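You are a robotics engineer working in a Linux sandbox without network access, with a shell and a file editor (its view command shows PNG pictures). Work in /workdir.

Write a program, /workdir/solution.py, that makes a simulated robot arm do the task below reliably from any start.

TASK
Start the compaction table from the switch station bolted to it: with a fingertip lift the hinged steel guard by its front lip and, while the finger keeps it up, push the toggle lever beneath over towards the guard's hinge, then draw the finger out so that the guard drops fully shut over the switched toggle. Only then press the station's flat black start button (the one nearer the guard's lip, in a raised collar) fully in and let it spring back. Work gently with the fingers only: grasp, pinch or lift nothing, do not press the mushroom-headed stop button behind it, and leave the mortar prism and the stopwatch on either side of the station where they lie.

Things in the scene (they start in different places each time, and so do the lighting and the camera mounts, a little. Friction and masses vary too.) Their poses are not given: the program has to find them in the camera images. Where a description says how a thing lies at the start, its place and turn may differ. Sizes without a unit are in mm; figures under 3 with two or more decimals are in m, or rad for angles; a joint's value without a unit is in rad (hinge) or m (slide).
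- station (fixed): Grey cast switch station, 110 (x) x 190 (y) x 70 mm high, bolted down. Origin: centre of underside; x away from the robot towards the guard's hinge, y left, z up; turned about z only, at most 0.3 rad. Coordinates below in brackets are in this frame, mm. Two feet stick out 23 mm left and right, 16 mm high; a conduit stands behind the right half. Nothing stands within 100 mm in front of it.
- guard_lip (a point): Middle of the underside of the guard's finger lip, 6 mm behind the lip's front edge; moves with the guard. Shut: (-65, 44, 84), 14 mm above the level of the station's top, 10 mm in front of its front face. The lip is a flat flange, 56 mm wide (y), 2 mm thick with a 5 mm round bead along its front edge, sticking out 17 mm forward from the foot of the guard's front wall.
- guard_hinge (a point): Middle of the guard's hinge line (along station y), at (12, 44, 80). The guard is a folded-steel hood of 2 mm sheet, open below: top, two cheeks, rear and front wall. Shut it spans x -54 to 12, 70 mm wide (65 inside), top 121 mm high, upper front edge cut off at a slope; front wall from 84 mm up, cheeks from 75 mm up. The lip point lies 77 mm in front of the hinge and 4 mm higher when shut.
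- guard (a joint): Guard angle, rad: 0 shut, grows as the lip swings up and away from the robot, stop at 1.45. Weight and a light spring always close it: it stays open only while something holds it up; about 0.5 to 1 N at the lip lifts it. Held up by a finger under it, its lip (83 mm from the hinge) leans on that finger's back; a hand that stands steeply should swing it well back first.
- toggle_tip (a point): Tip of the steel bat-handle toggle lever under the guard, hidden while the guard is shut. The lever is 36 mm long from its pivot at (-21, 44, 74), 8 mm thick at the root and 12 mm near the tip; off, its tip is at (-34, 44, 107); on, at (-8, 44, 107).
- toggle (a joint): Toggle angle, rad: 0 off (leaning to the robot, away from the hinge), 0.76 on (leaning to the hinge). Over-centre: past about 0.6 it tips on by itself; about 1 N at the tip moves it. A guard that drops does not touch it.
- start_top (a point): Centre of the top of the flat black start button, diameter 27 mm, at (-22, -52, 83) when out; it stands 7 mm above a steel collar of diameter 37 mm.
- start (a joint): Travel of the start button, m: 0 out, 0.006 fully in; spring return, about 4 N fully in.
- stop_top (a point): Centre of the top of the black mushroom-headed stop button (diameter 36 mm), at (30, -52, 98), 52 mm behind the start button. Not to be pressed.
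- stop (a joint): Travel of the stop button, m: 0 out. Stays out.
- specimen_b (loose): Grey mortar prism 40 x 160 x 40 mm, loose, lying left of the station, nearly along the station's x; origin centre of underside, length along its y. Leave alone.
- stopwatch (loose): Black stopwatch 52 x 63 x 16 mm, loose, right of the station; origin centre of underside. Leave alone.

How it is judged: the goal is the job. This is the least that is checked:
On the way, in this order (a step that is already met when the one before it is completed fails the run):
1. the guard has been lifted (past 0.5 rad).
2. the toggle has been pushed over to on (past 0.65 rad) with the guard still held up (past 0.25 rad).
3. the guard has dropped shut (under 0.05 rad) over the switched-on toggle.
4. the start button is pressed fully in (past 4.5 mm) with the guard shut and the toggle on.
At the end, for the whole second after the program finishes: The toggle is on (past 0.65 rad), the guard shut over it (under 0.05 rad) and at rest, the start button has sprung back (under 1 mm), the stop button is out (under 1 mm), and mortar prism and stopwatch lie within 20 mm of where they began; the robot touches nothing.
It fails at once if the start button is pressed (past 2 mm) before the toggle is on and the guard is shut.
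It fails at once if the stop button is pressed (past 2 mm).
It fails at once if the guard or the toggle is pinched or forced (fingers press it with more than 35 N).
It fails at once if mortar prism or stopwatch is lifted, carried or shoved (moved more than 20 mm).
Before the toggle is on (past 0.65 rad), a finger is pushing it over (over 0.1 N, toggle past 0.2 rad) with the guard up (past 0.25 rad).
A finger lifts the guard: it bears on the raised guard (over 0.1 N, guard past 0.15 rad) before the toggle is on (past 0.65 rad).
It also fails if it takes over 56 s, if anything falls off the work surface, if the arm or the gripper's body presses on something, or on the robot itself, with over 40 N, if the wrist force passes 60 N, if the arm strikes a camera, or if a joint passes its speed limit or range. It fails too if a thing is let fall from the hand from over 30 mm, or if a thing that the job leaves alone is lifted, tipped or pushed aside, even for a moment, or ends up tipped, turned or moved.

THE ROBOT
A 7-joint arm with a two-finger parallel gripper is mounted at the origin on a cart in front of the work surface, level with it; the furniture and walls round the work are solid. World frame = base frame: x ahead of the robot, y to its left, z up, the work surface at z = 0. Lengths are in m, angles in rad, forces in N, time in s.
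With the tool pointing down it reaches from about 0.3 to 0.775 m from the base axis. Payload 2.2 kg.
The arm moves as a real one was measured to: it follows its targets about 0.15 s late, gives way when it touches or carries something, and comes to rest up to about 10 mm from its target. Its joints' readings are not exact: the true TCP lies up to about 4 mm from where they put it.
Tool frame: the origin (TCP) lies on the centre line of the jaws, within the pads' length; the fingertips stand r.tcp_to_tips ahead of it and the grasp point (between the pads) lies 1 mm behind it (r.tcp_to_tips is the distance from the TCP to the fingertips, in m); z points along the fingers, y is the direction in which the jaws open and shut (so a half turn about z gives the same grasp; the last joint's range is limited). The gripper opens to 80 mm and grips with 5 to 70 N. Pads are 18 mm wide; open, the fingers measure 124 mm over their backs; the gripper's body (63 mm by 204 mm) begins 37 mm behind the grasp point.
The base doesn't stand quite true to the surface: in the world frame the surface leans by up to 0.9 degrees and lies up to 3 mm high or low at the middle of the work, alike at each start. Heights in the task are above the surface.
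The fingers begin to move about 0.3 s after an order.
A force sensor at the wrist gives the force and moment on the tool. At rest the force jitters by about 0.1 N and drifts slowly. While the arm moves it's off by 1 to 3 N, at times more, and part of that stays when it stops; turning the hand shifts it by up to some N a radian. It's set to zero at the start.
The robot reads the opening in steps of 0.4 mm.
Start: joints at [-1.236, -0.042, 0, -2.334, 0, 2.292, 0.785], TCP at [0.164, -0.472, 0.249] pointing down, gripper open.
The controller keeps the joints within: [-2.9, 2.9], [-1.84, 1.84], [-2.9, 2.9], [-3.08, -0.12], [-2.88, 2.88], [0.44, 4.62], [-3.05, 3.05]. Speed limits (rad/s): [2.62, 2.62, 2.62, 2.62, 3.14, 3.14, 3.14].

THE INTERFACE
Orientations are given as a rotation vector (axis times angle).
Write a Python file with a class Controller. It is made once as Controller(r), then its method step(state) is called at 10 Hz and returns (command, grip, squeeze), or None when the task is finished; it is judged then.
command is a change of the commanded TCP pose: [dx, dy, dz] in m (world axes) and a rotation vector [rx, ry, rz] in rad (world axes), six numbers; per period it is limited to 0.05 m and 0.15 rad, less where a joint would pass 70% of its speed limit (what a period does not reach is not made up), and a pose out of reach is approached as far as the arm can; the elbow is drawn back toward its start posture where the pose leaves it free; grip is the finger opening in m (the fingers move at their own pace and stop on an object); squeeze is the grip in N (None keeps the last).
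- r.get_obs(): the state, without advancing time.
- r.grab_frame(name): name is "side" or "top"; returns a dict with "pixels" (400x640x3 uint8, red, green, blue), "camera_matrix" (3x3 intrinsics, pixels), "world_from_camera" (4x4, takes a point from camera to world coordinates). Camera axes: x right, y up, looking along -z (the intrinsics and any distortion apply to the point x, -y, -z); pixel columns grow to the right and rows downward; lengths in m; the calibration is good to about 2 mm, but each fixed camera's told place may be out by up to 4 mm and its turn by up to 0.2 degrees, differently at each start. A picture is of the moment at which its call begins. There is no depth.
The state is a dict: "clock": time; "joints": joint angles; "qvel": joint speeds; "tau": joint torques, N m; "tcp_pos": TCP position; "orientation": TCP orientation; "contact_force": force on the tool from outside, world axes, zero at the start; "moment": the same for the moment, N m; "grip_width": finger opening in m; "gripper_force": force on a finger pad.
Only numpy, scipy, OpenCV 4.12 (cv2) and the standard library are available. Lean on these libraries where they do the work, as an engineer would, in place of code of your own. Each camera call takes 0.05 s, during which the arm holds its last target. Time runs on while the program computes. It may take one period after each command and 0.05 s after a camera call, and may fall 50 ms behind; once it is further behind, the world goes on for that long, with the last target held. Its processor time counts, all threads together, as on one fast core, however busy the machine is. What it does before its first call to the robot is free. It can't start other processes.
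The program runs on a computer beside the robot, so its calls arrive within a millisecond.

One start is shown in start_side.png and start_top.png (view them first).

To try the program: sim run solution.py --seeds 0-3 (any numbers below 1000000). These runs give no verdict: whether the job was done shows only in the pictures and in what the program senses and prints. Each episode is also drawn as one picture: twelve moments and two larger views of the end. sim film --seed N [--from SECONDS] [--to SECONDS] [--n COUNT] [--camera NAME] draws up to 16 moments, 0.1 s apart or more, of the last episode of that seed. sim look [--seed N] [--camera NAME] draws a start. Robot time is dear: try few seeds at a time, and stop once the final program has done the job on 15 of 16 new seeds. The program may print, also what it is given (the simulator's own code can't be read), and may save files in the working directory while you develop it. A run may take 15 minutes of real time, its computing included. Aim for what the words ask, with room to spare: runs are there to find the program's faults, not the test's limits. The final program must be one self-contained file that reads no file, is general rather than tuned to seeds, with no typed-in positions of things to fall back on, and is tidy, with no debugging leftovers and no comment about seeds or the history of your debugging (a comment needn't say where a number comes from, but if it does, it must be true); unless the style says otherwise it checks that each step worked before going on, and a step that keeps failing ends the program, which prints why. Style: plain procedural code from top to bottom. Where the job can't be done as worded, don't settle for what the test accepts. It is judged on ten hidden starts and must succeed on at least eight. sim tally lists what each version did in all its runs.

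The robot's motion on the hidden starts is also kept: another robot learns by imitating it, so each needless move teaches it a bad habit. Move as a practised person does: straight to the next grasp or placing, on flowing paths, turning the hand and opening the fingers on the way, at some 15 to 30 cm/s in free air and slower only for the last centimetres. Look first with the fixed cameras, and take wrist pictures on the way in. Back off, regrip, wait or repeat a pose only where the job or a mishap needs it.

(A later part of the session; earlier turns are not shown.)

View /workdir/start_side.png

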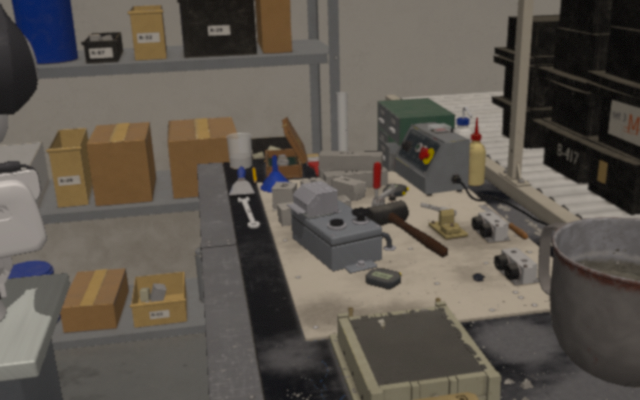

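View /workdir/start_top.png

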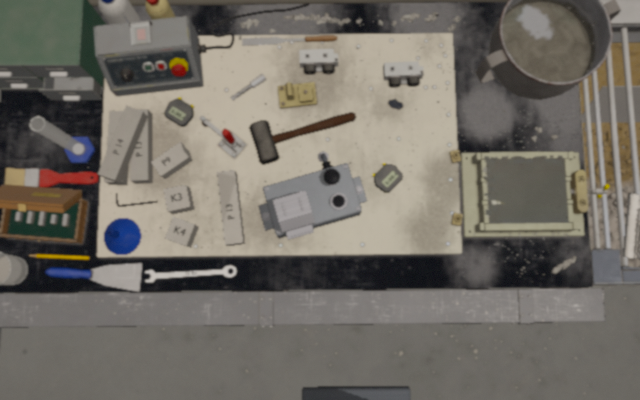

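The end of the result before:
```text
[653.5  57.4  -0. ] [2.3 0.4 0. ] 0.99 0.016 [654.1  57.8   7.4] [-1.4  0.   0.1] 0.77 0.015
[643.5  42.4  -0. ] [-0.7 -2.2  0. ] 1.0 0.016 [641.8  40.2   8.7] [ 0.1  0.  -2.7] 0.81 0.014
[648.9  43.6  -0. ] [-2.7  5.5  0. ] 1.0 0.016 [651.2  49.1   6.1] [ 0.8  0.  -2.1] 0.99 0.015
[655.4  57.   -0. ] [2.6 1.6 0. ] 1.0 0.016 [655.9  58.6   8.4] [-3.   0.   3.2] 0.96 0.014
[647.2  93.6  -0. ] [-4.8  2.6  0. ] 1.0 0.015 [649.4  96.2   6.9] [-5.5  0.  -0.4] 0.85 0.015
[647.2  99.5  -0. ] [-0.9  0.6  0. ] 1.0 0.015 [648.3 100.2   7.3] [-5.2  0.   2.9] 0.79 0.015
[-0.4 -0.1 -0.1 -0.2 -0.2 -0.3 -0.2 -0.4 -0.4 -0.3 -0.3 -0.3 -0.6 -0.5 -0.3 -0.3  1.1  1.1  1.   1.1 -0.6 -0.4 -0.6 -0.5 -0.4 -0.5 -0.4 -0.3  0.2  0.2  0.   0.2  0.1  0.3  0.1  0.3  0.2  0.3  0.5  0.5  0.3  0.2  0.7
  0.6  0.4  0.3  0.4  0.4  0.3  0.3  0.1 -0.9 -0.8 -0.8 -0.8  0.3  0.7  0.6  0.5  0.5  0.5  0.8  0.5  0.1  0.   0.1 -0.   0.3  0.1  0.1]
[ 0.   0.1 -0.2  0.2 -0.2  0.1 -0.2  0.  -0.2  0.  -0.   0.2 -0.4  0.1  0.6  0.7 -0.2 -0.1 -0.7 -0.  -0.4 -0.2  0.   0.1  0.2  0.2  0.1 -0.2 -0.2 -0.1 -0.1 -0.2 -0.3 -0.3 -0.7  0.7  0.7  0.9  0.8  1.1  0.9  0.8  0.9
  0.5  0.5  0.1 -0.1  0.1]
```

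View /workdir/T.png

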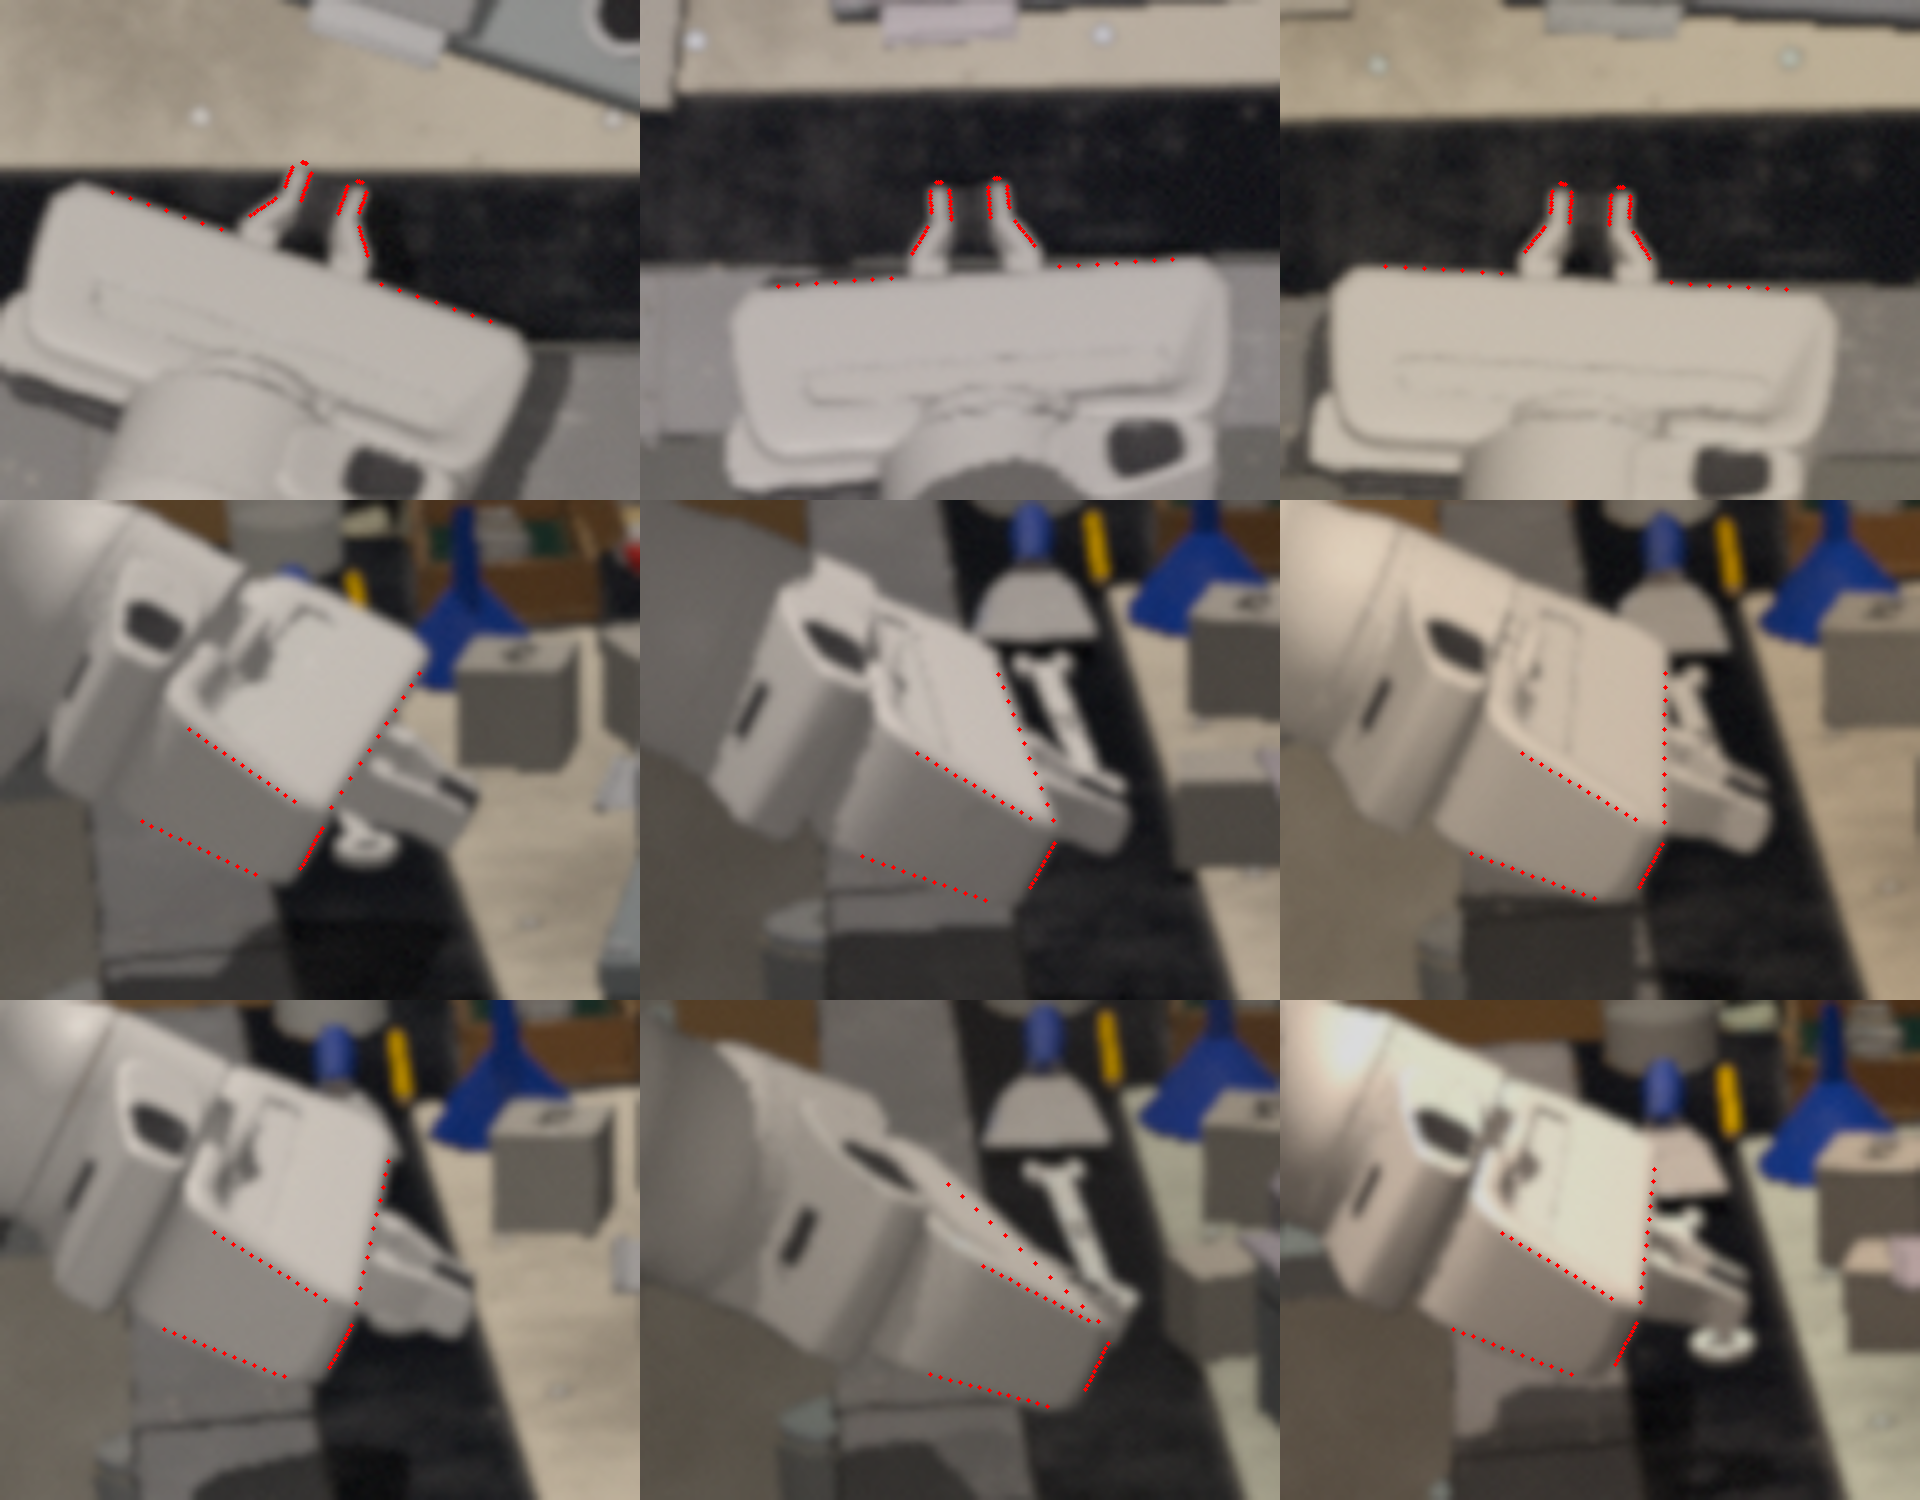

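```bash
cd /workdir; python3 - <<'E'
s=open('solution.py').read()
s=s.replace("line((9, 16 * s, 4), (9, 16 * s, -6), 2), line((9, 8 * s, 4), (9, 8 * s, -10), 2),","line((9, 16.5 * s, 4), (9, 16.5 * s, -6), 2), line((9, 8.5 * s, 4), (9, 8.5 * s, -10), 2),")
s=s.replace("line((8, 11 * s, 8.5), (8, 13 * s, 8.5), 1), line((9, 18 * s, -13), (10, 25 * s, -25), 2),","line((8, 11 * s, 7), (8, 13 * s, 7), 1), line((9, 19 * s, -13), (10, 26 * s, -25), 2),")
a=s.index('def approach_path');b=s.index('class Controller')
s=s[:a]+'''def ease(u, first, last):
    v = np.clip((u - first) / (last - first), 0, 1)
    return v * v * (3 - 2 * v)


def approach_path(r, station):
    start = to_world(station, fingertip(r, station) * MM)
    end = to_world(station, np.array([-125, 44, 72]) * MM)
    corner = to_world(station, np.array([-185, 20, 85]) * MM)
    u = np.linspace(0, 1, 21)[:, None]
    away = start + 0.42 * np.array([-start[1], start[0], 0]) / np.hypot(*start[:2])
    points = (1 - u) ** 3 * start + 3 * u * (1 - u) ** 2 * away + 3 * u ** 2 * (1 - u) * corner + u ** 3 * end
    u = u[:, 0]
    pitch = np.pi / 2 + (LIFT_PITCH - np.pi / 2) * ease(u, 0, 0.85)
    yaw = (np.arctan2(points[:, 1], points[:, 0]) - station[5]) * (1 - ease(u, 0.45, 0.95))
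    speed = np.interp(u, [0, 0.05, 0.1, 0.6, 0.85, 1], [0, 240, 290, 290, 150, 70])
    local = Rotation.from_rotvec(station[3:]).inv().apply(points - station[:3]) / MM
    return np.column_stack([local, yaw, pitch, speed])


def sight_station(r, seen):
    rows, values = [], []
    for name, axes in (("top", [0, 1]), ("side", [0, 2])):
        state = r.get_obs()
        frame = grab(r, name)
        reported = np.r_[state["tcp_pos"], state["orientation"]]
        hand = search_and_fit(frame, reported, HAND_EDGES[name], axes, 0.012)
        middle = seen[name][:3] + STATION_MIDDLE
        ray = middle - frame["world_from_camera"][:3, 3]
        across = np.eye(3) - np.outer(ray, ray) / (ray @ ray)
        rows.append(across)
        values.append(across @ (seen[name] - hand + reported)[:3])
    return np.r_[np.linalg.lstsq(np.vstack(rows), np.hstack(values), rcond=None)[0], seen["top"][3:]]


def job(r):
    seen = find_station(grab(r, "top"), grab(r, "side"))
    station = seen["top"].copy()
    station[2] = seen["side"][2]
    path = approach_path(r, station)
    arm = {"station": station, "places": (path[0, :5], path[0, :5]), "due": path[0, :5], "seen": seen}
    yield from follow(r, arm, path)
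    arm["station"] = station = sight_station(r, seen)
    L = LIFT_PITCH
    yield from follow(r, arm, [(-125, 44, 72, 0, L, 70), (-90, 44, 67, 0, L, 70), (-69, 44, 68, 0, L, 35), (-61, 44, 80, 0, L, 45), (-54, 44, 96, 0, L, 50), (-45, 44, 103, 0, L, 35)])
    grab(r, "side"); grab(r, "top")
    f0 = r.get_obs()["contact_force"]
    yield from follow(r, arm, [(-45, 44, 103, 0, L, 35), (-28, 44, 107, 0, L, 25), (-20, 44, 107, 0, L, 15), (-4, 44, 107, 0, L, 15)], lambda: (f0 - r.get_obs()["contact_force"])[0] > 6)
    grab(r, "side"); grab(r, "top")
    here = arm["places"][1]
    yield from follow(r, arm, [(*here, 30), (-45, 44, 106, 0, L, 70)])
    grab(r, "side"); grab(r, "top")
    P = PRESS_PITCH
    yield from follow(r, arm, [(-45, 44, 106, 0, L, 70), (-62, 44, 94, 0, L, 70), (-80, 44, 85, 0, L, 70), (-92, 30, 88, 0.02, L, 90), (-80, -15, 102, 0.15, (L+P)/2, 150), (-45, -45, 110, 0.27, P, 110), (-20, -50, 104, 0.3, P, 40)])
    grab(r, "side"); grab(r, "top")
    f0 = r.get_obs()["contact_force"]
    yield from follow(r, arm, [(-20, -50, 104, 0.3, P, 40), (-17, -50, 94, 0.3, P, 20), (-17, -50, 70, 0.3, P, 15)], lambda: (r.get_obs()["contact_force"] - f0)[2] > 9)
    grab(r, "side"); grab(r, "top")
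    here = arm["places"][1]
    yield from follow(r, arm, [(*here, 30), (-18, -50, 100, 0.3, P, 80), (-45, -55, 135, 0.3, P, 0)])
    grab(r, "side"); grab(r, "top")


'''+s[b:]
open('solution.py','w').write(s)
E
cat solution.py tail.py > dev.py; sim run dev.py --seeds 0; python3 show.py -1
cat > fr.py <<'E'
from solution import *
import glob,pickle,sys
rows=[]
for i in sys.argv[1:]:
  log,fr,arm=pickle.load(open(sorted(glob.glob('data/r*.pkl'))[int(i)],'rb'))
  for name in('side','top'):
    L=[]
    for n,o,F in fr[4:]:
        if n!=name: continue
        cc=project(F,to_world(arm['seen'][n],[-.03,0,.1])).astype(int)-[53,53]
        L.append(cv2.resize(F['pixels'][cc[1]:cc[1]+106,cc[0]:cc[0]+106,::-1],None,fx=3,fy=3,interpolation=cv2.INTER_CUBIC))
    if L: rows.append(np.hstack((L+[L[0]*0]*6)[:6]))
cv2.imwrite('T.png',np.vstack(rows))
E
python3 fr.py -1
```

View /workdir/T.png

```text
seed 0: ran (14.7 s)
  peaks (forces smoothed over 0.04 s; joint_speed as a share of its limit): {'wrist_N': 15.53, 'joint_speed': 0.59}
seed 0 drawn, picture: /workdir/pics/film_21_0.png
1 run
[0.653, 0.0575, 0.0079, 0.0, 0.0, -0.3175]
0.00 [-300.3 -654.6  232.8] [-302.2 -656.   232.8] [-52.6  90.1  -0. ] F [ 0.  0.  0.] q -1.24 -0.04 0.00 -2.34 -0.00 2.29 0.79 [ 1.9  1.5 -0. ]
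0.20 [-294.7 -650.2  232.8] [-302.2 -656.1  232.8] [-52.6  90.1  -0. ] F [-0.3 -0.1 -0.3] q -1.24 -0.04 0.00 -2.34 -0.00 2.29 0.79 [ 5.6  4.4 -0. ]
0.30 [-285.4 -642.7  232.6] [-301.9 -655.8  232.8] [-52.6  90.1  -0. ] F [-0.7 -0.3  0.1] q -1.24 -0.04 0.00 -2.34 -0.00 2.29 0.79 [ 9.5  7.7 -0.1]
0.40 [-272.7 -631.9  232.3] [-298.9 -653.5  232.8] [-52.1  90.1  -0. ] F [-1.6 -0.8  0.5] q -1.23 -0.04 0.01 -2.34 0.00 2.29 0.79 [13.3 11.3 -0.3]
0.50 [-257.1 -617.5  231.8] [-291.  -647.2  232.8] [-51.   90.1  -0. ] F [-1.  -0.6  0.5] q -1.22 -0.04 0.02 -2.34 0.00 2.29 0.79 [16.4 15.  -0.6]
0.60 [-239.4 -599.7  230.8] [-278.6 -636.8  232.8] [-49.1  90.1  -0.1] F [-1.8 -1.1  0. ] q -1.21 -0.04 0.03 -2.34 0.00 2.29 0.79 [18.1 18.2 -1.1]
0.70 [-221.2 -579.3  229. ] [-263.1 -622.5  232.5] [-46.7  90.2  -0.1] F [-1.9 -1.1  0.2] q -1.18 -0.04 0.05 -2.34 -0.00 2.29 0.79 [18.4 20.7 -1.9]
0.80 [-203.3 -556.6  226.8] [-245.6 -604.7  231.8] [-43.9  90.2  -0.2] F [-1.6 -0.4 -0.8] q -1.16 -0.04 0.08 -2.34 -0.00 2.29 0.79 [17.9 22.7 -2.5]
0.90 [-186.9 -532.9  223.9] [-226.5 -584.8  230.2] [-40.9  89.6  -0.2] F [-1.1 -1.8 -0.3] q -1.13 -0.04 0.10 -2.35 -0.00 2.31 0.79 [16.1 23.7 -3.1]
1.00 [-172.1 -508.2  220.5] [-207.4 -563.   227.2] [-37.6  88.6  -0.3] F [-0.1  0.1 -1.1] q -1.10 -0.04 0.13 -2.36 -0.00 2.34 0.79 [14.2 24.7 -3.4]
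1.10 [-159.  -482.6  216.5] [-189.4 -540.   223. ] [-34.3  87.3  -0.3] F [-0.3 -0.3 -0.5] q -1.06 -0.04 0.15 -2.38 0.00 2.39 0.79 [12.2 25.6 -3.6]
1.20 [-147.4 -456.3  212. ] [-172.9 -516.2  217.9] [-31.1  85.6  -0.3] F [ 0.4  1.5 -0.8] q -1.03 -0.04 0.18 -2.40 0.00 2.44 0.79 [10.2 26.5 -3.7]
1.30 [-137.7 -429.5  207.1] [-158.3 -491.3  212.7] [-28.   83.6  -0.1] F [-2.2 -1.5 -0.9] q -0.99 -0.04 0.20 -2.43 0.01 2.50 0.79 [ 8.2 27.1 -3.8]
1.40 [-129.4 -402.2  201.6] [-146.1 -465.1  208.2] [-25.1  81.2   0. ] F [-1.2  1.5 -1.2] q -0.96 -0.05 0.22 -2.47 0.02 2.57 0.79 [ 6.6 27.6 -4.3]
1.50 [-122.9 -374.6  195.8] [-136.2 -437.6  204.1] [-22.1  78.6   0.2] F [-0.6  1.1 -0.5] q -0.92 -0.06 0.24 -2.51 0.03 2.65 0.79 [ 5.  27.6 -4.9]
1.60 [-117.8 -346.7  189.5] [-128.8 -409.5  200.1] [-18.8  75.7   0.3] F [-1.3  1.   0.3] q -0.88 -0.07 0.26 -2.56 0.04 2.74 0.78 [ 3.8 27.6 -5.6]
1.70 [-114.  -318.7  182.9] [-123.4 -381.2  195.7] [-15.5  72.6   0.5] F [-0.9 -0.3 -0.7] q -0.83 -0.07 0.28 -2.60 0.06 2.84 0.76 [ 2.9 27.5 -6.3]
1.80 [-111.8 -290.6  176. ] [-120.2 -353.2  191.2] [-12.1  69.3   0.6] F [-2.3  0.  -1.5] q -0.78 -0.07 0.29 -2.65 0.09 2.94 0.73 [ 2.  27.4 -7.1]
1.90 [-110.6 -262.6  168.9] [-119.3 -325.5  188.1] [-8.7 65.8  0.7] F [-0.4  0.1 -1. ] q -0.72 -0.07 0.29 -2.70 0.14 3.05 0.69 [ 1.8 27.5 -8.2]
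2.00 [-110.8 -234.5  161.4] [-120.1 -305.3  186.1] [-6.2 63.1  0.4] F [-1.5  0.1 -0.7] q -0.62 -0.07 0.24 -2.73 0.16 3.14 0.68 [ 1.3 29.3 -9.7]
2.10 [-111.4 -206.6  153.7] [-119.4 -293.5  184.7] [-3.4 60.6 -0.3] F [-1.6 -2.4  0.8] q -0.47 -0.05 0.11 -2.76 0.11 3.22 0.70 [  1.1  33.2 -11.4]
2.20 [-113.3 -178.7  145.8] [-118.2 -272.9  179.1] [-0.3 57.7 -0.8] F [-2.5 -4.3  0.1] q -0.34 -0.02 0.00 -2.78 0.04 3.32 0.74 [ -0.5  35.  -12.1]
2.30 [-115.9 -151.   137.7] [-118.5 -239.7  168.8] [ 3.  54.5 -0.5] F [-1.9  0.4  0.5] q -0.25 0.04 -0.02 -2.80 0.01 3.46 0.77 [ -1.1  33.6 -11.7]
2.40 [-119.1 -123.7  129.5] [-119.3 -202.4  157.1] [ 6.7 51.  -0.2] F [-0.5 -1.1 -2.3] q -0.18 0.12 -0.01 -2.81 0.01 3.61 0.78 [ -1.9  30.9 -10.8]
2.50 [-122.5  -98.3  121.6] [-122.  -167.8  145. ] [  9.4  47.5   0.3] F [-2.4 -1.5 -2. ] q -0.12 0.21 0.01 -2.80 0.04 3.75 0.78 [-2.  27.5 -9.5]
2.60 [-125.9  -74.9  114.2] [-124.1 -136.5  133.9] [ 10.7  44.1   1. ] F [-1.6 -2.8 -1.6] q -0.07 0.31 0.04 -2.78 0.09 3.89 0.78 [-2.2 24.6 -8.3]
2.70 [-129.1  -53.3  107.2] [-125.  -107.8  123.6] [ 11.   40.9   1.6] F [-1.7  0.2 -2.8] q -0.00 0.40 0.06 -2.74 0.16 4.00 0.78 [-2.6 22.2 -7.2]
2.80 [-131.9  -33.6  100.6] [-125.7  -82.2  113.9] [ 10.7  38.    1.9] F [ 0.2 -0.6 -3.4] q 0.06 0.49 0.07 -2.69 0.24 4.09 0.78 [-2.8 20.  -6.2]
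2.90 [-134.2  -15.8   94.5] [-126.9  -59.1  105. ] [  9.9  35.6   1.9] F [ 0.1 -1.9 -1.2] q 0.13 0.56 0.09 -2.64 0.33 4.17 0.78 [-2.8 18.  -5.2]
3.00 [-135.8    0.3   88.9] [-128.6  -38.4   97.2] [  8.8  33.5   1.6] F [-1.1 -3.7 -1.1] q 0.21 0.63 0.09 -2.59 0.42 4.21 0.78 [-2.3 16.1 -4.4]
3.10 [-136.    14.5   83.7] [-130.7  -19.4   90.8] [  7.2  31.9   1.3] F [-0.2  0.7 -1.2] q 0.28 0.68 0.09 -2.53 0.53 4.24 0.78 [-1.  14.1 -3.8]
3.20 [-135.4   26.7   79.2] [-133.4   -1.7   85.5] [  5.2  30.8   1.1] F [-1.  -1.9 -2.3] q 0.35 0.72 0.09 -2.47 0.64 4.25 0.77 [ 0.1 11.8 -3.3]
3.30 [-132.4   36.7   75.3] [-135.5   13.7   82.7] [  3.3  29.8   0.8] F [-0.3 -1.2 -2.3] q 0.42 0.75 0.09 -2.41 0.74 4.25 0.76 [ 2.9  9.2 -3.3]
3.40 [-127.    42.7   72.6] [-136.2   25.7   81.7] [  1.6  28.7   0.4] F [-1.3 -1.5 -0.9] q 0.47 0.78 0.07 -2.36 0.83 4.25 0.74 [ 5.6  5.4 -2.9]
3.50 [-125.   44.   72.] [-134.6   35.    78.8] [ 0.5 28.2 -0.1] F [-0.6  0.1 -2.5] q 0.52 0.80 0.05 -2.31 0.90 4.23 0.73 [ 2.3  1.  -1.2]
3.60 [-118.1   44.    70.3] [-127.2   42.8   75.2] [-0.1 28.1 -0.4] F [-1.4 -0.3 -3. ] q 0.56 0.82 0.03 -2.26 0.94 4.20 0.72 [ 5.1 -1.  -1.5]
3.80 [-111.2   44.    68.9] [-117.3   44.3   72.5] [-0.2 27.7 -1.2] F [-0.1 -1.2 -1.5] q 0.60 0.84 -0.02 -2.22 0.96 4.17 0.72 [ 4.9 -0.2 -1.4]
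3.90 [-104.3   44.    67.9] [-114.5   43.1   71.4] [ 0.3 27.9 -1.8] F [-0.5 -1.4 -2.6] q 0.61 0.85 -0.04 -2.22 0.96 4.16 0.72 [ 5.6  0.2 -1.1]
4.00 [-97.3  44.   67.2] [-110.    41.1   70.2] [ 0.8 28.3 -2.4] F [-1.6 -1.  -2. ] q 0.62 0.85 -0.06 -2.21 0.96 4.14 0.72 [ 6.2  0.7 -0.8]
4.10 [-90.4  44.   67. ] [-104.5   39.9   69.5] [ 1.1 28.7 -2.8] F [-0.2 -1.7 -1.8] q 0.64 0.85 -0.08 -2.21 0.96 4.11 0.72 [ 6.5  1.  -0.5]
4.20 [-83.4  44.   67.1] [-98.9  39.8  69. ] [ 1.2 29.  -2.9] F [ 0.1 -1.6 -1.1] q 0.65 0.85 -0.10 -2.20 0.96 4.09 0.72 [ 6.9  1.  -0.3]
4.30 [-77.2  44.   67.3] [-93.1  40.4  68.7] [ 0.9 29.3 -2.7] F [-0.3 -1.3 -1.2] q 0.66 0.86 -0.13 -2.18 0.96 4.06 0.72 [ 6.4  0.8 -0.1]
4.40 [-72.4  44.   67.6] [-86.8  41.6  68.4] [ 0.7 29.5 -2.3] F [-1.5 -0.9 -1.5] q 0.68 0.86 -0.15 -2.17 0.95 4.04 0.73 [ 5.1  0.5  0. ]
4.50 [-69.1  44.   68. ] [-80.2  42.4  68.2] [ 0.5 29.6 -1.9] F [-0.3 -0.9 -2.1] q 0.69 0.87 -0.17 -2.16 0.94 4.02 0.74 [ 3.5  0.3  0.1]
4.60 [-66.8  44.   69.4] [-74.1  42.9  68. ] [ 0.3 29.7 -1.5] F [ 0.  -0.5 -1.8] q 0.70 0.87 -0.19 -2.15 0.93 4.00 0.75 [ 2.5  0.2  1.3]
4.70 [-64.5  44.   72.7] [-69.5  43.3  67.9] [ 0.2 29.7 -1.2] F [-0.4 -1.7 -1.6] q 0.70 0.88 -0.21 -2.14 0.92 3.99 0.77 [ 2.1  0.1  3.4]
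4.80 [-62.4  44.   77.2] [-66.3  43.9  68.2] [ 0.2 29.6 -0.9] F [-0.5 -1.3 -2.3] q 0.71 0.88 -0.23 -2.14 0.91 3.97 0.78 [ 1.8  0.   4.6]
4.90 [-60.3  44.   81.4] [-63.9  44.5  70. ] [ 0.1 29.5 -0.7] F [-0.1 -1.2 -1.7] q 0.73 0.88 -0.25 -2.14 0.90 3.97 0.79 [ 1.8 -0.1  4.7]
5.00 [-58.6  44.   85.8] [-61.6  45.   72.4] [ 0.2 29.3 -0.7] F [-1.6 -1.6 -2.1] q 0.74 0.88 -0.26 -2.14 0.90 3.96 0.80 [ 1.4 -0.3  5.3]
5.10 [-56.9  44.   90.4] [-59.6  45.4  75.2] [ 0.3 29.  -0.7] F [-2.6 -1.4 -2.9] q 0.75 0.88 -0.28 -2.14 0.89 3.95 0.81 [ 1.4 -0.4  5.9]
5.20 [-54.9  44.   94.7] [-57.2  45.6  78.7] [ 0.5 28.7 -0.8] F [-1.6 -2.1 -2.9] q 0.77 0.88 -0.30 -2.14 0.89 3.94 0.82 [ 1.6 -0.4  5.8]
5.30 [-52.   44.   98.2] [-54.2  46.   83.7] [ 0.6 28.4 -0.8] F [-1.  -1.5 -2.7] q 0.78 0.88 -0.32 -2.14 0.89 3.93 0.82 [ 2.1 -0.5  4.9]
5.40 [-48.5  44.  100.9] [-50.8  46.6  89.9] [ 0.4 28.2 -0.6] F [-2.3 -0.9 -3.1] q 0.79 0.87 -0.34 -2.14 0.89 3.92 0.82 [ 2.3 -0.7  3.6]
5.50 [-45.1  44.  103. ] [-47.4  47.2  96.2] [ 0.1 28.3 -0.2] F [-1.7 -2.  -1.8] q 0.80 0.86 -0.35 -2.14 0.89 3.90 0.82 [ 2.1 -0.8  2.3]
5.60 [-45.  44. 103.] [-44.7  47.1 101.1] [-0.  28.5 -0. ] F [-1.3 -1.  -1.4] q 0.81 0.85 -0.37 -2.14 0.88 3.88 0.82 [-1.1 -0.8 -0.2]
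5.70 [-41.7  44.  104.3] [-42.7  46.7 104.3] [-0.  28.9  0. ] F [-0.8 -0.8 -1.3] q 0.82 0.84 -0.38 -2.14 0.88 3.87 0.82 [ 2.3 -0.5  0.5]
5.90 [-38.6  44.  105.3] [-43.   45.1 104.8] [ 0.1 29.4 -0.1] F [-0.4 -1.3 -1.8] q 0.83 0.83 -0.40 -2.15 0.87 3.85 0.83 [ 2.6 -0.3  0.6]
6.00 [-35.6  44.  106.1] [-43.2  44.9 104.3] [ 0.1 29.6 -0.1] F [-0.9 -0.4 -1.7] q 0.83 0.83 -0.40 -2.16 0.86 3.85 0.84 [ 3.1 -0.2  0.7]
6.10 [-32.8  44.  106.6] [-41.5  44.3 105. ] [ 0.2 29.7 -0.1] F [-1.2 -0.2 -1.6] q 0.84 0.83 -0.41 -2.16 0.86 3.84 0.85 [ 3.3 -0.1  0.5]
6.20 [-30.1  44.  106.9] [-39.2  43.  105.9] [ 0.2 29.9 -0.1] F [-1.2 -0.9 -1.5] q 0.84 0.83 -0.42 -2.16 0.85 3.83 0.85 [ 3.3  0.3  0.3]
6.30 [-27.6  44.  107. ] [-37.   42.4 106.8] [ 0.3 30.  -0.2] F [-2.3 -0.9 -1.3] q 0.85 0.83 -0.43 -2.16 0.84 3.82 0.86 [ 3.4  0.4 -0. ]
6.40 [-25.2  44.  107. ] [-35.2  42.4 107.6] [ 0.2 30.2 -0.1] F [-2.2 -0.7 -1.8] q 0.85 0.83 -0.44 -2.16 0.84 3.81 0.87 [ 3.4  0.4 -0.2]
6.50 [-23.2  44.  107. ] [-32.9  42.4 108.5] [  0.1  30.4   0.1] F [-2.5 -0.9 -1.7] q 0.86 0.83 -0.45 -2.15 0.83 3.80 0.87 [ 3.2  0.4 -0.4]
6.60 [-21.3  44.  107. ] [-30.2  42.5 109.3] [-0.1 30.7  0.3] F [-1.8 -1.2 -1.7] q 0.86 0.83 -0.46 -2.15 0.82 3.78 0.88 [ 2.9  0.4 -0.6]
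6.70 [-19.7  44.  107. ] [-27.5  42.5 109.9] [-0.3 31.   0.5] F [-0.6 -0.7 -1.3] q 0.86 0.83 -0.47 -2.14 0.82 3.77 0.88 [ 2.5  0.4 -0.8]
6.80 [-18.2  44.  107. ] [-25.1  42.5 110.3] [-0.5 31.2  0.7] F [-1.6 -1.2 -1.5] q 0.86 0.83 -0.48 -2.14 0.81 3.76 0.88 [ 2.3  0.4 -0.9]
6.90 [-16.7  44.  107. ] [-22.8  42.5 110.5] [-0.7 31.2  0.8] F [-1.9 -1.5  0.1] q 0.86 0.84 -0.48 -2.13 0.81 3.76 0.89 [ 2.1  0.4 -0.9]
7.00 [-15.2  44.  107. ] [-20.6  42.6 109.9] [-0.7 31.1  0.8] F [-1.4 -0.9 -1. ] q 0.86 0.84 -0.49 -2.13 0.81 3.75 0.90 [ 1.9  0.4 -0.8]
7.10 [-13.7  44.  107. ] [-18.6  42.9 108.3] [-0.6 31.1  0.7] F [-1.1 -0.7 -1.3] q 0.87 0.85 -0.50 -2.12 0.80 3.75 0.91 [ 1.8  0.3 -0.3]
7.20 [-12.2  44.  107. ] [-16.7  43.2 106.6] [-0.5 30.9  0.5] F [-1.4 -1.1 -1.8] q 0.87 0.87 -0.50 -2.11 0.80 3.74 0.91 [ 1.7  0.2  0.1]
7.30 [-15.5  44.  106.9] [-15.3  43.3 105.7] [-0.4 30.7  0.4] F [-9.7 -3.2  3.7] q 0.88 0.88 -0.51 -2.11 0.80 3.74 0.92 [-3.   0.1  0.1]
7.50 [-19.4  44.  106.8] [-15.3  43.5 106. ] [-0.3 30.4  0.2] F [-8.9 -4.6  1. ] q 0.89 0.88 -0.52 -2.11 0.80 3.74 0.93 [-3.3  0.1  0.1]
7.60 [-24.   44.  106.6] [-15.5  43.6 106. ] [-0.3 30.3  0.2] F [-5.9 -4.1 -0.1] q 0.89 0.89 -0.53 -2.11 0.80 3.74 0.94 [-4.3  0.1  0.1]
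7.70 [-29.1  44.  106.5] [-15.7  43.7 106. ] [-0.4 30.2  0.2] F [-2.5 -3.2 -1. ] q 0.90 0.89 -0.53 -2.11 0.80 3.74 0.94 [-5.8  0.1  0. ]
7.80 [-34.8  44.  106.3] [-16.7  45.3 105.8] [-0.4 30.1  0.3] F [-0.1 -0.9 -1.9] q 0.90 0.89 -0.54 -2.11 0.80 3.74 0.95 [-7.2 -0.3  0.1]
7.90 [-41.2  44.  106.1] [-20.2  47.5 104.4] [-0.2 30.2  0.3] F [-0.6 -0.5 -1.6] q 0.91 0.89 -0.54 -2.12 0.80 3.74 0.95 [-8.2 -0.9  0.3]
8.00 [-45.  44. 106.] [-25.7  48.8 102.2] [  0.1  30.5   0.1] F [-0.8 -1.5 -2. ] q 0.93 0.89 -0.54 -2.13 0.80 3.74 0.96 [-5.7 -1.2  0.9]
8.10 [-50.5  44.  101.6] [-32.3  49.2  99.7] [ 0.5 30.7 -0.2] F [-0.3 -0.7 -1.6] q 0.95 0.89 -0.55 -2.15 0.80 3.74 0.97 [-5.7 -1.2 -2.5]
8.30 [-56.3  44.   97.6] [-42.4  48.   98.7] [ 1.1 30.5 -0.9] F [-0.2 -1.  -2.1] q 0.98 0.89 -0.56 -2.18 0.80 3.75 1.00 [-6.1 -1.  -2.2]
8.40 [-62.2  44.   93.9] [-44.8  46.8  98.2] [ 1.1 30.4 -0.9] F [-0.2 -1.1 -1.4] q 0.98 0.89 -0.56 -2.18 0.80 3.76 1.00 [-6.9 -0.7 -2.5]
8.50 [-68.6  44.   89.9] [-49.1  45.   96.6] [ 1.  30.3 -1. ] F [-0.1 -0.9 -2. ] q 0.99 0.89 -0.56 -2.20 0.80 3.77 1.01 [-7.8 -0.3 -3.5]
8.60 [-75.1  44.   86.3] [-55.3  43.8  94.5] [ 1.  30.3 -1. ] F [ 0.2 -1.6 -2.4] q 1.00 0.89 -0.56 -2.22 0.80 3.78 1.02 [-7.8  0.1 -3.5]
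8.70 [-80.8  43.9  85. ] [-62.9  43.4  91.9] [ 1.  30.3 -1. ] F [-0.  -2.  -1.7] q 1.02 0.89 -0.56 -2.23 0.80 3.79 1.04 [-6.7  0.1 -1.5]
8.80 [-87.2  39.5  85.9] [-71.3  43.8  88.9] [ 1.  30.4 -0.9] F [-0.  -0.8 -2.5] q 1.03 0.89 -0.56 -2.25 0.80 3.80 1.06 [-6.8 -4.3  0.5]
8.90 [-91.8  31.4  87.7] [-79.1  44.3  86.6] [ 1.1 30.4 -0.7] F [-0.6 -1.4 -2.2] q 1.04 0.89 -0.56 -2.27 0.80 3.81 1.07 [-4.6 -8.3  1.5]
9.00 [-91.6  23.2  89.8] [-85.5  42.2  85.9] [ 1.1 30.  -0.7] F [-0.7 -1.  -1. ] q 1.06 0.89 -0.56 -2.29 0.80 3.83 1.08 [ 0.3 -8.7  2.1]
9.10 [-89.7  12.6  93.1] [-90.3  34.9  86.3] [ 1.2 29.3 -1.1] F [-1.2 -1.7 -1.5] q 1.06 0.89 -0.56 -2.32 0.79 3.85 1.10 [  1.9 -11.    3.6]
9.20 [-86.2   0.3  97.2] [-93.6  26.7  86.7] [ 2.1 28.9 -1.6] F [-0.9 -1.5 -2.6] q 1.05 0.89 -0.56 -2.35 0.76 3.88 1.13 [  4.1 -12.8   4.9]
9.30 [-81.3 -12.3 101.2] [-92.7  17.1  88.4] [ 3.6 29.  -2.2] F [-1.5 -1.1 -2.8] q 1.03 0.87 -0.57 -2.38 0.69 3.91 1.15 [  5.7 -13.2   5.2]
9.40 [-74.3 -23.6 104.5] [-87.3   4.3  91.5] [ 5.7 29.9 -2.7] F [-2.4 -1.3 -0.5] q 0.98 0.84 -0.58 -2.41 0.58 3.93 1.18 [  7.2 -11.8   4.7]
9.50 [-64.2 -33.7 107.5] [-79.3 -10.8  95.6] [ 7.6 31.7 -2.8] F [-1.9 -1.5 -1.3] q 0.91 0.80 -0.59 -2.44 0.45 3.94 1.20 [ 9.5 -9.8  4.4]
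9.60 [-53.3 -41.2 109.5] [-71.  -25.4 100.9] [ 9.5 33.7 -2.3] F [ 1.5 -1.9  0.2] q 0.83 0.75 -0.59 -2.47 0.30 3.94 1.20 [ 9.7 -6.5  2.8]
9.70 [-43.5 -45.5 110. ] [-62.6 -37.4 108.5] [11.3 35.3 -1.3] F [-0.7 -1.4 -1.2] q 0.74 0.69 -0.58 -2.48 0.15 3.94 1.20 [ 8.9 -2.7  0.1]
9.80 [-34.7 -48.  108.6] [-55.7 -46.4 113.1] [12.6 37.3 -0. ] F [-0.8 -1.7 -1.1] q 0.65 0.64 -0.57 -2.48 0.02 3.92 1.20 [ 8.7 -0.7 -2.4]
9.90 [-27.2 -49.4 106.5] [-50.9 -51.3 116.1] [ 13.4  38.9   1.4] F [-2.1 -1.9 -1.7] q 0.57 0.60 -0.54 -2.48 -0.08 3.89 1.20 [ 8.6  0.3 -3.7]
10.00 [-21.5 -49.9 104.5] [-45.7 -51.5 117.1] [ 13.8  39.9   2.5] F [-1.4 -0.9 -1.4] q 0.51 0.58 -0.50 -2.46 -0.14 3.87 1.20 [ 7.8  0.5 -4. ]
10.10 [-20. -50. 104.] [-39.8 -49.6 115.4] [ 14.3  40.6   3. ] F [-0.6 -1.4 -1.6] q 0.46 0.58 -0.46 -2.44 -0.18 3.85 1.19 [ 4.   0.1 -2.6]
10.20 [-18.6 -50.  100.5] [-33.9 -47.6 114. ] [ 14.7  41.    3.1] F [-1.6 -0.8 -1.8] q 0.42 0.58 -0.43 -2.42 -0.19 3.83 1.18 [ 2.8 -0.7 -5.4]
10.40 [-17.5 -50.   97.5] [-26.1 -46.3 110.2] [ 15.5  41.1   2.8] F [-1.5 -1.3 -1.1] q 0.37 0.60 -0.39 -2.39 -0.19 3.82 1.16 [ 2.4 -0.9 -4.5]
10.50 [-17. -50.  95.] [-25.3 -46.  106.8] [ 16.   41.3   2.5] F [-1.  -1.5 -0.4] q 0.36 0.60 -0.38 -2.38 -0.19 3.82 1.15 [ 2.  -0.9 -3.8]
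10.60 [-17. -50.  93.] [-24.4 -46.1 101.9] [ 16.6  41.5   2.1] F [-0.7 -1.5 -1. ] q 0.35 0.61 -0.36 -2.37 -0.19 3.82 1.14 [ 1.6 -0.9 -2.9]
10.70 [-17.  -50.   91.1] [-22.4 -47.2  96.8] [ 17.   41.7   1.7] F [-0.2 -1.7 -0.6] q 0.33 0.63 -0.35 -2.36 -0.18 3.82 1.12 [ 1.2 -0.7 -2.2]
10.80 [-17.  -50.   89.2] [-20.  -48.5  92.6] [ 17.2  41.8   1.2] F [-1.6 -2.7 -1.4] q 0.32 0.64 -0.33 -2.35 -0.17 3.82 1.11 [ 0.7 -0.3 -1.7]
10.90 [-17.  -50.   87.3] [-18.5 -48.7  89.7] [ 17.4  41.8   0.9] F [-2.6 -1.7  0.5] q 0.31 0.65 -0.32 -2.34 -0.15 3.82 1.09 [ 0.3 -0.3 -1.4]
11.00 [-17.  -50.   85.5] [-17.9 -48.6  88.2] [ 17.4  41.8   0.7] F [-3.5 -1.8  0.7] q 0.30 0.65 -0.31 -2.34 -0.14 3.82 1.07 [ 0.2 -0.3 -1.5]
11.10 [-17.  -50.   83.7] [-17.9 -48.6  87.6] [ 17.4  41.6   0.6] F [-4.1 -2.3  1.4] q 0.29 0.65 -0.29 -2.34 -0.12 3.82 1.06 [ 0.2 -0.3 -1.8]
11.20 [-17.  -50.   81.9] [-17.9 -48.7  86.9] [ 17.4  41.4   0.5] F [-4.5 -1.4  1.6] q 0.28 0.65 -0.28 -2.34 -0.11 3.83 1.04 [ 0.2 -0.3 -2. ]
11.30 [-17.  -50.   80.2] [-18.  -48.7  85.9] [ 17.4  41.1   0.4] F [-4.6 -1.9  2.6] q 0.27 0.66 -0.27 -2.34 -0.09 3.83 1.03 [ 0.2 -0.3 -2.2]
11.40 [-17.  -50.   78.4] [-17.9 -48.7  85.5] [ 17.4  40.7   0.4] F [-6.5 -2.1  5.2] q 0.26 0.66 -0.26 -2.34 -0.08 3.85 1.02 [ 0.2 -0.3 -2.5]
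11.50 [-17.  -50.   76.7] [-18.  -48.8  85.4] [ 17.3  40.3   0.4] F [-7.  -1.8  5.8] q 0.26 0.67 -0.25 -2.34 -0.07 3.86 1.01 [ 0.2 -0.3 -2.9]
11.60 [-17.  -50.   80.6] [-18.  -48.8  85.2] [ 17.3  40.    0.5] F [-8.1 -2.   8.4] q 0.25 0.67 -0.24 -2.34 -0.06 3.87 1.00 [ 0.2 -0.3  2.3]
11.80 [-17.2 -50.   85.6] [-18.1 -48.8  85.1] [ 17.3  39.4   0.5] F [-9.  -2.  10.3] q 0.24 0.67 -0.22 -2.34 -0.05 3.88 0.98 [ 0.1 -0.3  3. ]
11.90 [-17.4 -50.   91.6] [-18.  -48.8  85.1] [ 17.3  39.4   0.5] F [-10.2  -2.3  10.1] q 0.23 0.67 -0.22 -2.34 -0.05 3.88 0.97 [-0.  -0.3  4.6]
12.00 [-17.9 -50.   98.4] [-17.9 -48.8  85.1] [ 17.3  39.3   0.4] F [-11.4  -2.5  10.1] q 0.23 0.67 -0.21 -2.34 -0.04 3.88 0.97 [-0.2 -0.3  6.5]
12.10 [-19.  -50.1 105.2] [-17.7 -48.8  85.4] [ 17.4  39.2   0.3] F [-9.8 -2.2  6.5] q 0.22 0.67 -0.20 -2.34 -0.04 3.88 0.96 [-1.  -0.4  8. ]
12.20 [-21.4 -50.5 111.3] [-15.9 -49.   86.9] [ 17.4  39.    0.1] F [-3.8 -1.4  1.9] q 0.22 0.67 -0.20 -2.33 -0.03 3.88 0.95 [-2.9 -0.6  8.4]
12.30 [-24.7 -51.1 116.6] [-12.7 -49.6  90.8] [17.5 38.5 -0. ] F [-2.5 -0.8 -1.2] q 0.21 0.67 -0.20 -2.33 -0.03 3.88 0.94 [-4.7 -0.7  8.4]
12.40 [-28.4 -51.8 121.1] [-10.  -50.3  97.2] [17.4 38.  -0.2] F [-1.9 -1.4 -2.5] q 0.21 0.66 -0.19 -2.33 -0.02 3.88 0.94 [-6.3 -0.7  7.6]
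12.50 [-32.  -52.5 124.8] [ -9.1 -50.4 104.9] [17.4 37.7 -0.3] F [-0.9 -0.6 -1.8] q 0.21 0.64 -0.19 -2.34 -0.02 3.87 0.93 [-7.3 -0.8  6.3]
12.60 [-35.5 -53.2 127.9] [-12.5 -50.3 113. ] [17.3 37.8 -0.2] F [-0.5 -0.3 -0.9] q 0.21 0.61 -0.18 -2.36 -0.01 3.86 0.92 [-7.1 -1.   4.8]
12.70 [-38.6 -53.8 130.4] [-18.9 -50.7 120.3] [17.2 38.  -0.1] F [-0.8 -2.5 -1.3] q 0.21 0.57 -0.18 -2.39 -0.00 3.86 0.91 [-6.  -1.   3.4]
12.80 [-41.1 -54.3 132.3] [-26.7 -51.8 126.3] [ 17.1  38.5   0. ] F [-1.9 -1.3 -1.2] q 0.21 0.54 -0.17 -2.42 0.01 3.85 0.90 [-4.5 -0.8  2.1]
12.90 [-43.1 -54.6 133.7] [-34.3 -53.3 130.6] [ 17.1  38.9   0.1] F [-1.5 -1.4 -1.7] q 0.21 0.51 -0.17 -2.45 0.01 3.84 0.89 [-2.8 -0.4  1.2]
13.00 [-44.4 -54.9 134.6] [-40.8 -54.8 133.5] [ 17.1  39.4   0.1] F [-0.9 -2.3 -1.3] q 0.21 0.49 -0.16 -2.47 0.02 3.84 0.88 [-1.2 -0.1  0.5]
13.10 [-45. -55. 135.] [-45.5 -55.8 135.1] [ 17.1  39.7   0.1] F [-1.3 -0.9 -1.8] q 0.21 0.47 -0.16 -2.49 0.02 3.83 0.88 [ 0.2  0.2 -0. ]
13.20 [-45. -55. 135.] [-48.4 -56.3 135.9] [ 17.1  40.    0.1] F [-1.4 -1.4 -0.9] q 0.21 0.46 -0.16 -2.50 0.03 3.83 0.87 [ 1.1  0.4 -0.4]
13.30 [-45. -55. 135.] [-49.5 -56.3 136. ] [ 17.1  40.2   0. ] F [-1.1 -1.7 -1.9] q 0.21 0.46 -0.16 -2.50 0.03 3.82 0.87 None
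```

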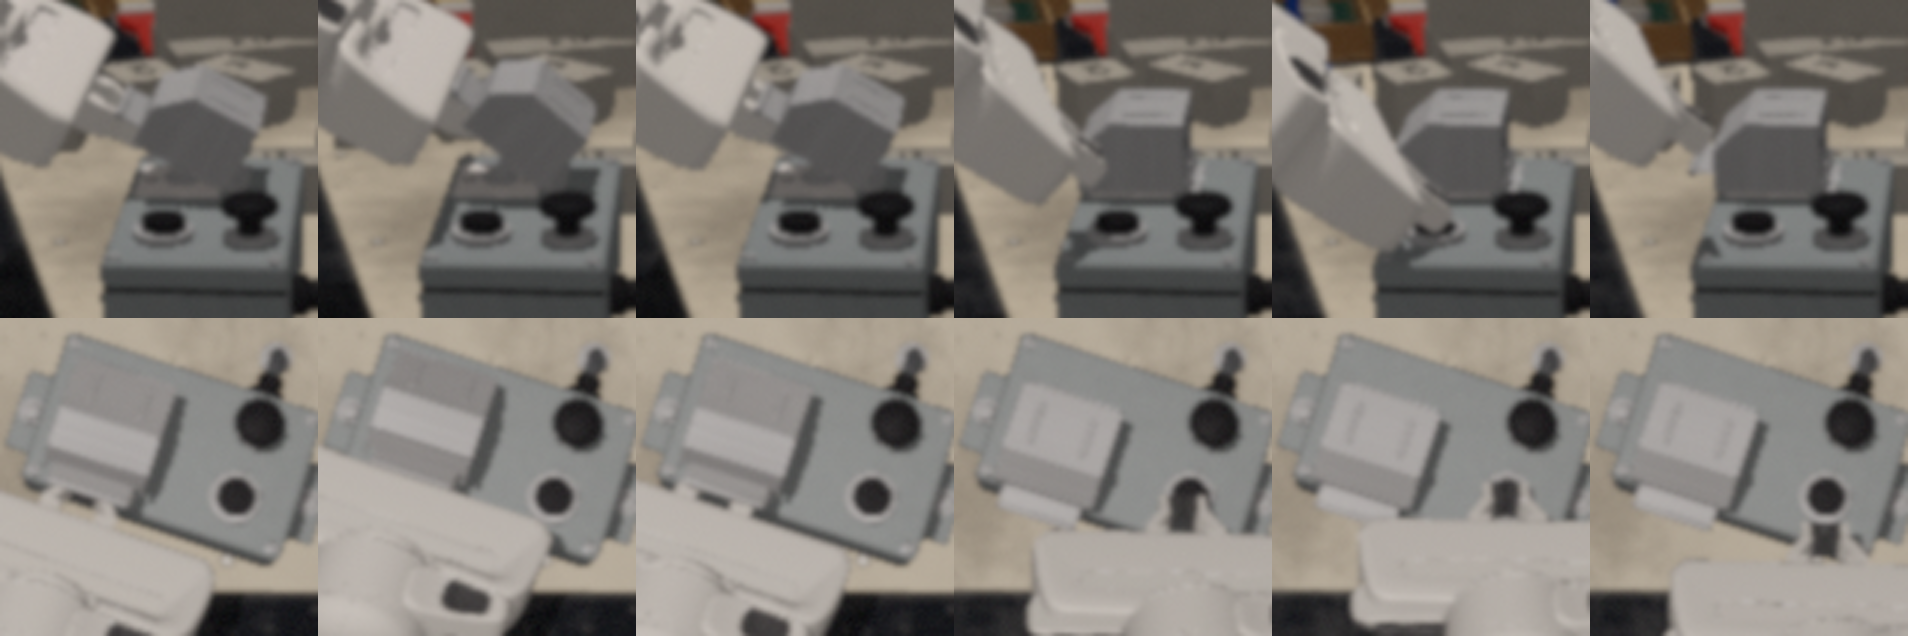

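```bash
cd /workdir; cat > mom.py <<'E'
import pickle,glob,sys,numpy as np
from scipy.spatial.transform import Rotation as R
np.set_printoptions(linewidth=220,precision=1,suppress=True,sign=' ')
log,fr,arm=pickle.load(open(sorted(glob.glob('data/r*.pkl'))[int(sys.argv[1])],'rb'))
for st,pl,S,c in log:
    if not float(sys.argv[2])<st['clock']<float(sys.argv[3]):continue
    Q=R.from_rotvec(st['orientation']).inv()
    print(round(st['clock'],2),Q.apply(st['contact_force']),Q.apply(st['moment'])*1e3)
E
python3 mom.py -1 6.6 8;python3 mom.py -1 10.5 12.3; sim film --seed 0 --from 6 --to 10 --n 12 --camera side; sim film --seed 0 --camera foo
```

```text
6.7 [-1.5  0.7  0.1] [    8.5 -1489.7    -5.4]
6.8 [-2.1  1.2 -0.6] [   -5.3 -1459.    -16.4]
6.9 [-0.9  1.5 -1.6] [  -53.8 -1306.5    -1.7]
7.0 [-1.6  0.9 -0.7] [  -59.8 -1386.9    -4.4]
7.1 [-1.7  0.7 -0.3] [  -48.5 -1448.4    -1.4]
7.2 [-2.2  1.1 -0.3] [  -50.9 -1465.3   -10.2]
7.3 [ -1.8   3.2 -10.2] [ -433.6 -1264.3   -14.2]
7.5 [-3.6  4.6 -8.2] [ -738.7 -1806.7    -6.5]
7.6 [-3.1  4.1 -5.1] [ -692.2 -1674.1   -13.1]
7.7 [-2.1  3.2 -1.7] [ -472.9 -1445.2    -4.6]
7.8 [-1.7  0.9  0.8] [ -124.3 -1445.6    -6.6]
7.9 [-1.7  0.5  0.3] [  -84.3 -1457.8    -4.4]
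10.6 [-1.5  1.2 -0.2] [  -37.  -1237.6    -1.5]
10.7 [-0.9  1.5 -0.2] [  -57.  -1246.     -2.4]
10.8 [-2.6  2.1 -0.9] [  -58.8 -1236.8    -3.2]
10.9 [-1.6  0.8 -2.5] [   51.1 -1222.9     3. ]
11.0 [-2.1  0.6 -3.4] [   74.9 -1249.4    -2.9]
11.1 [-2.   0.9 -4.4] [   97.8 -1262.4     3.1]
11.2 [-1.9 -0.1 -4.6] [  150.9 -1155.1     7.8]
11.3 [-1.3  0.4 -5.4] [  196.4 -1112.4     2.1]
11.4 [-0.5  0.  -8.6] [ 243.6 -964.9    8.9]
11.5 [-0.2 -0.4 -9.3] [ 278.8 -797.     8.7]
11.6 [  1.1  -0.6 -11.8] [ 319.3 -633.2   13.7]
11.8 [  2.2  -0.9 -13.6] [ 385.1 -500.5   22.7]
11.9 [  1.2  -0.9 -14.5] [ 413.3 -689.3   15.2]
12.0 [  0.5  -1.1 -15.3] [ 458.  -857.8   24.7]
12.1 [ -1.3  -0.9 -11.8] [  410.7 -1135.3     9.4]
12.2 [-1.   0.2 -4.4] [  263.4 -1194.8     2.1]
picture: /workdir/pics/part_0_0.png
refused: cameras: side, top
```

View /workdir/pics/part_0_0.png

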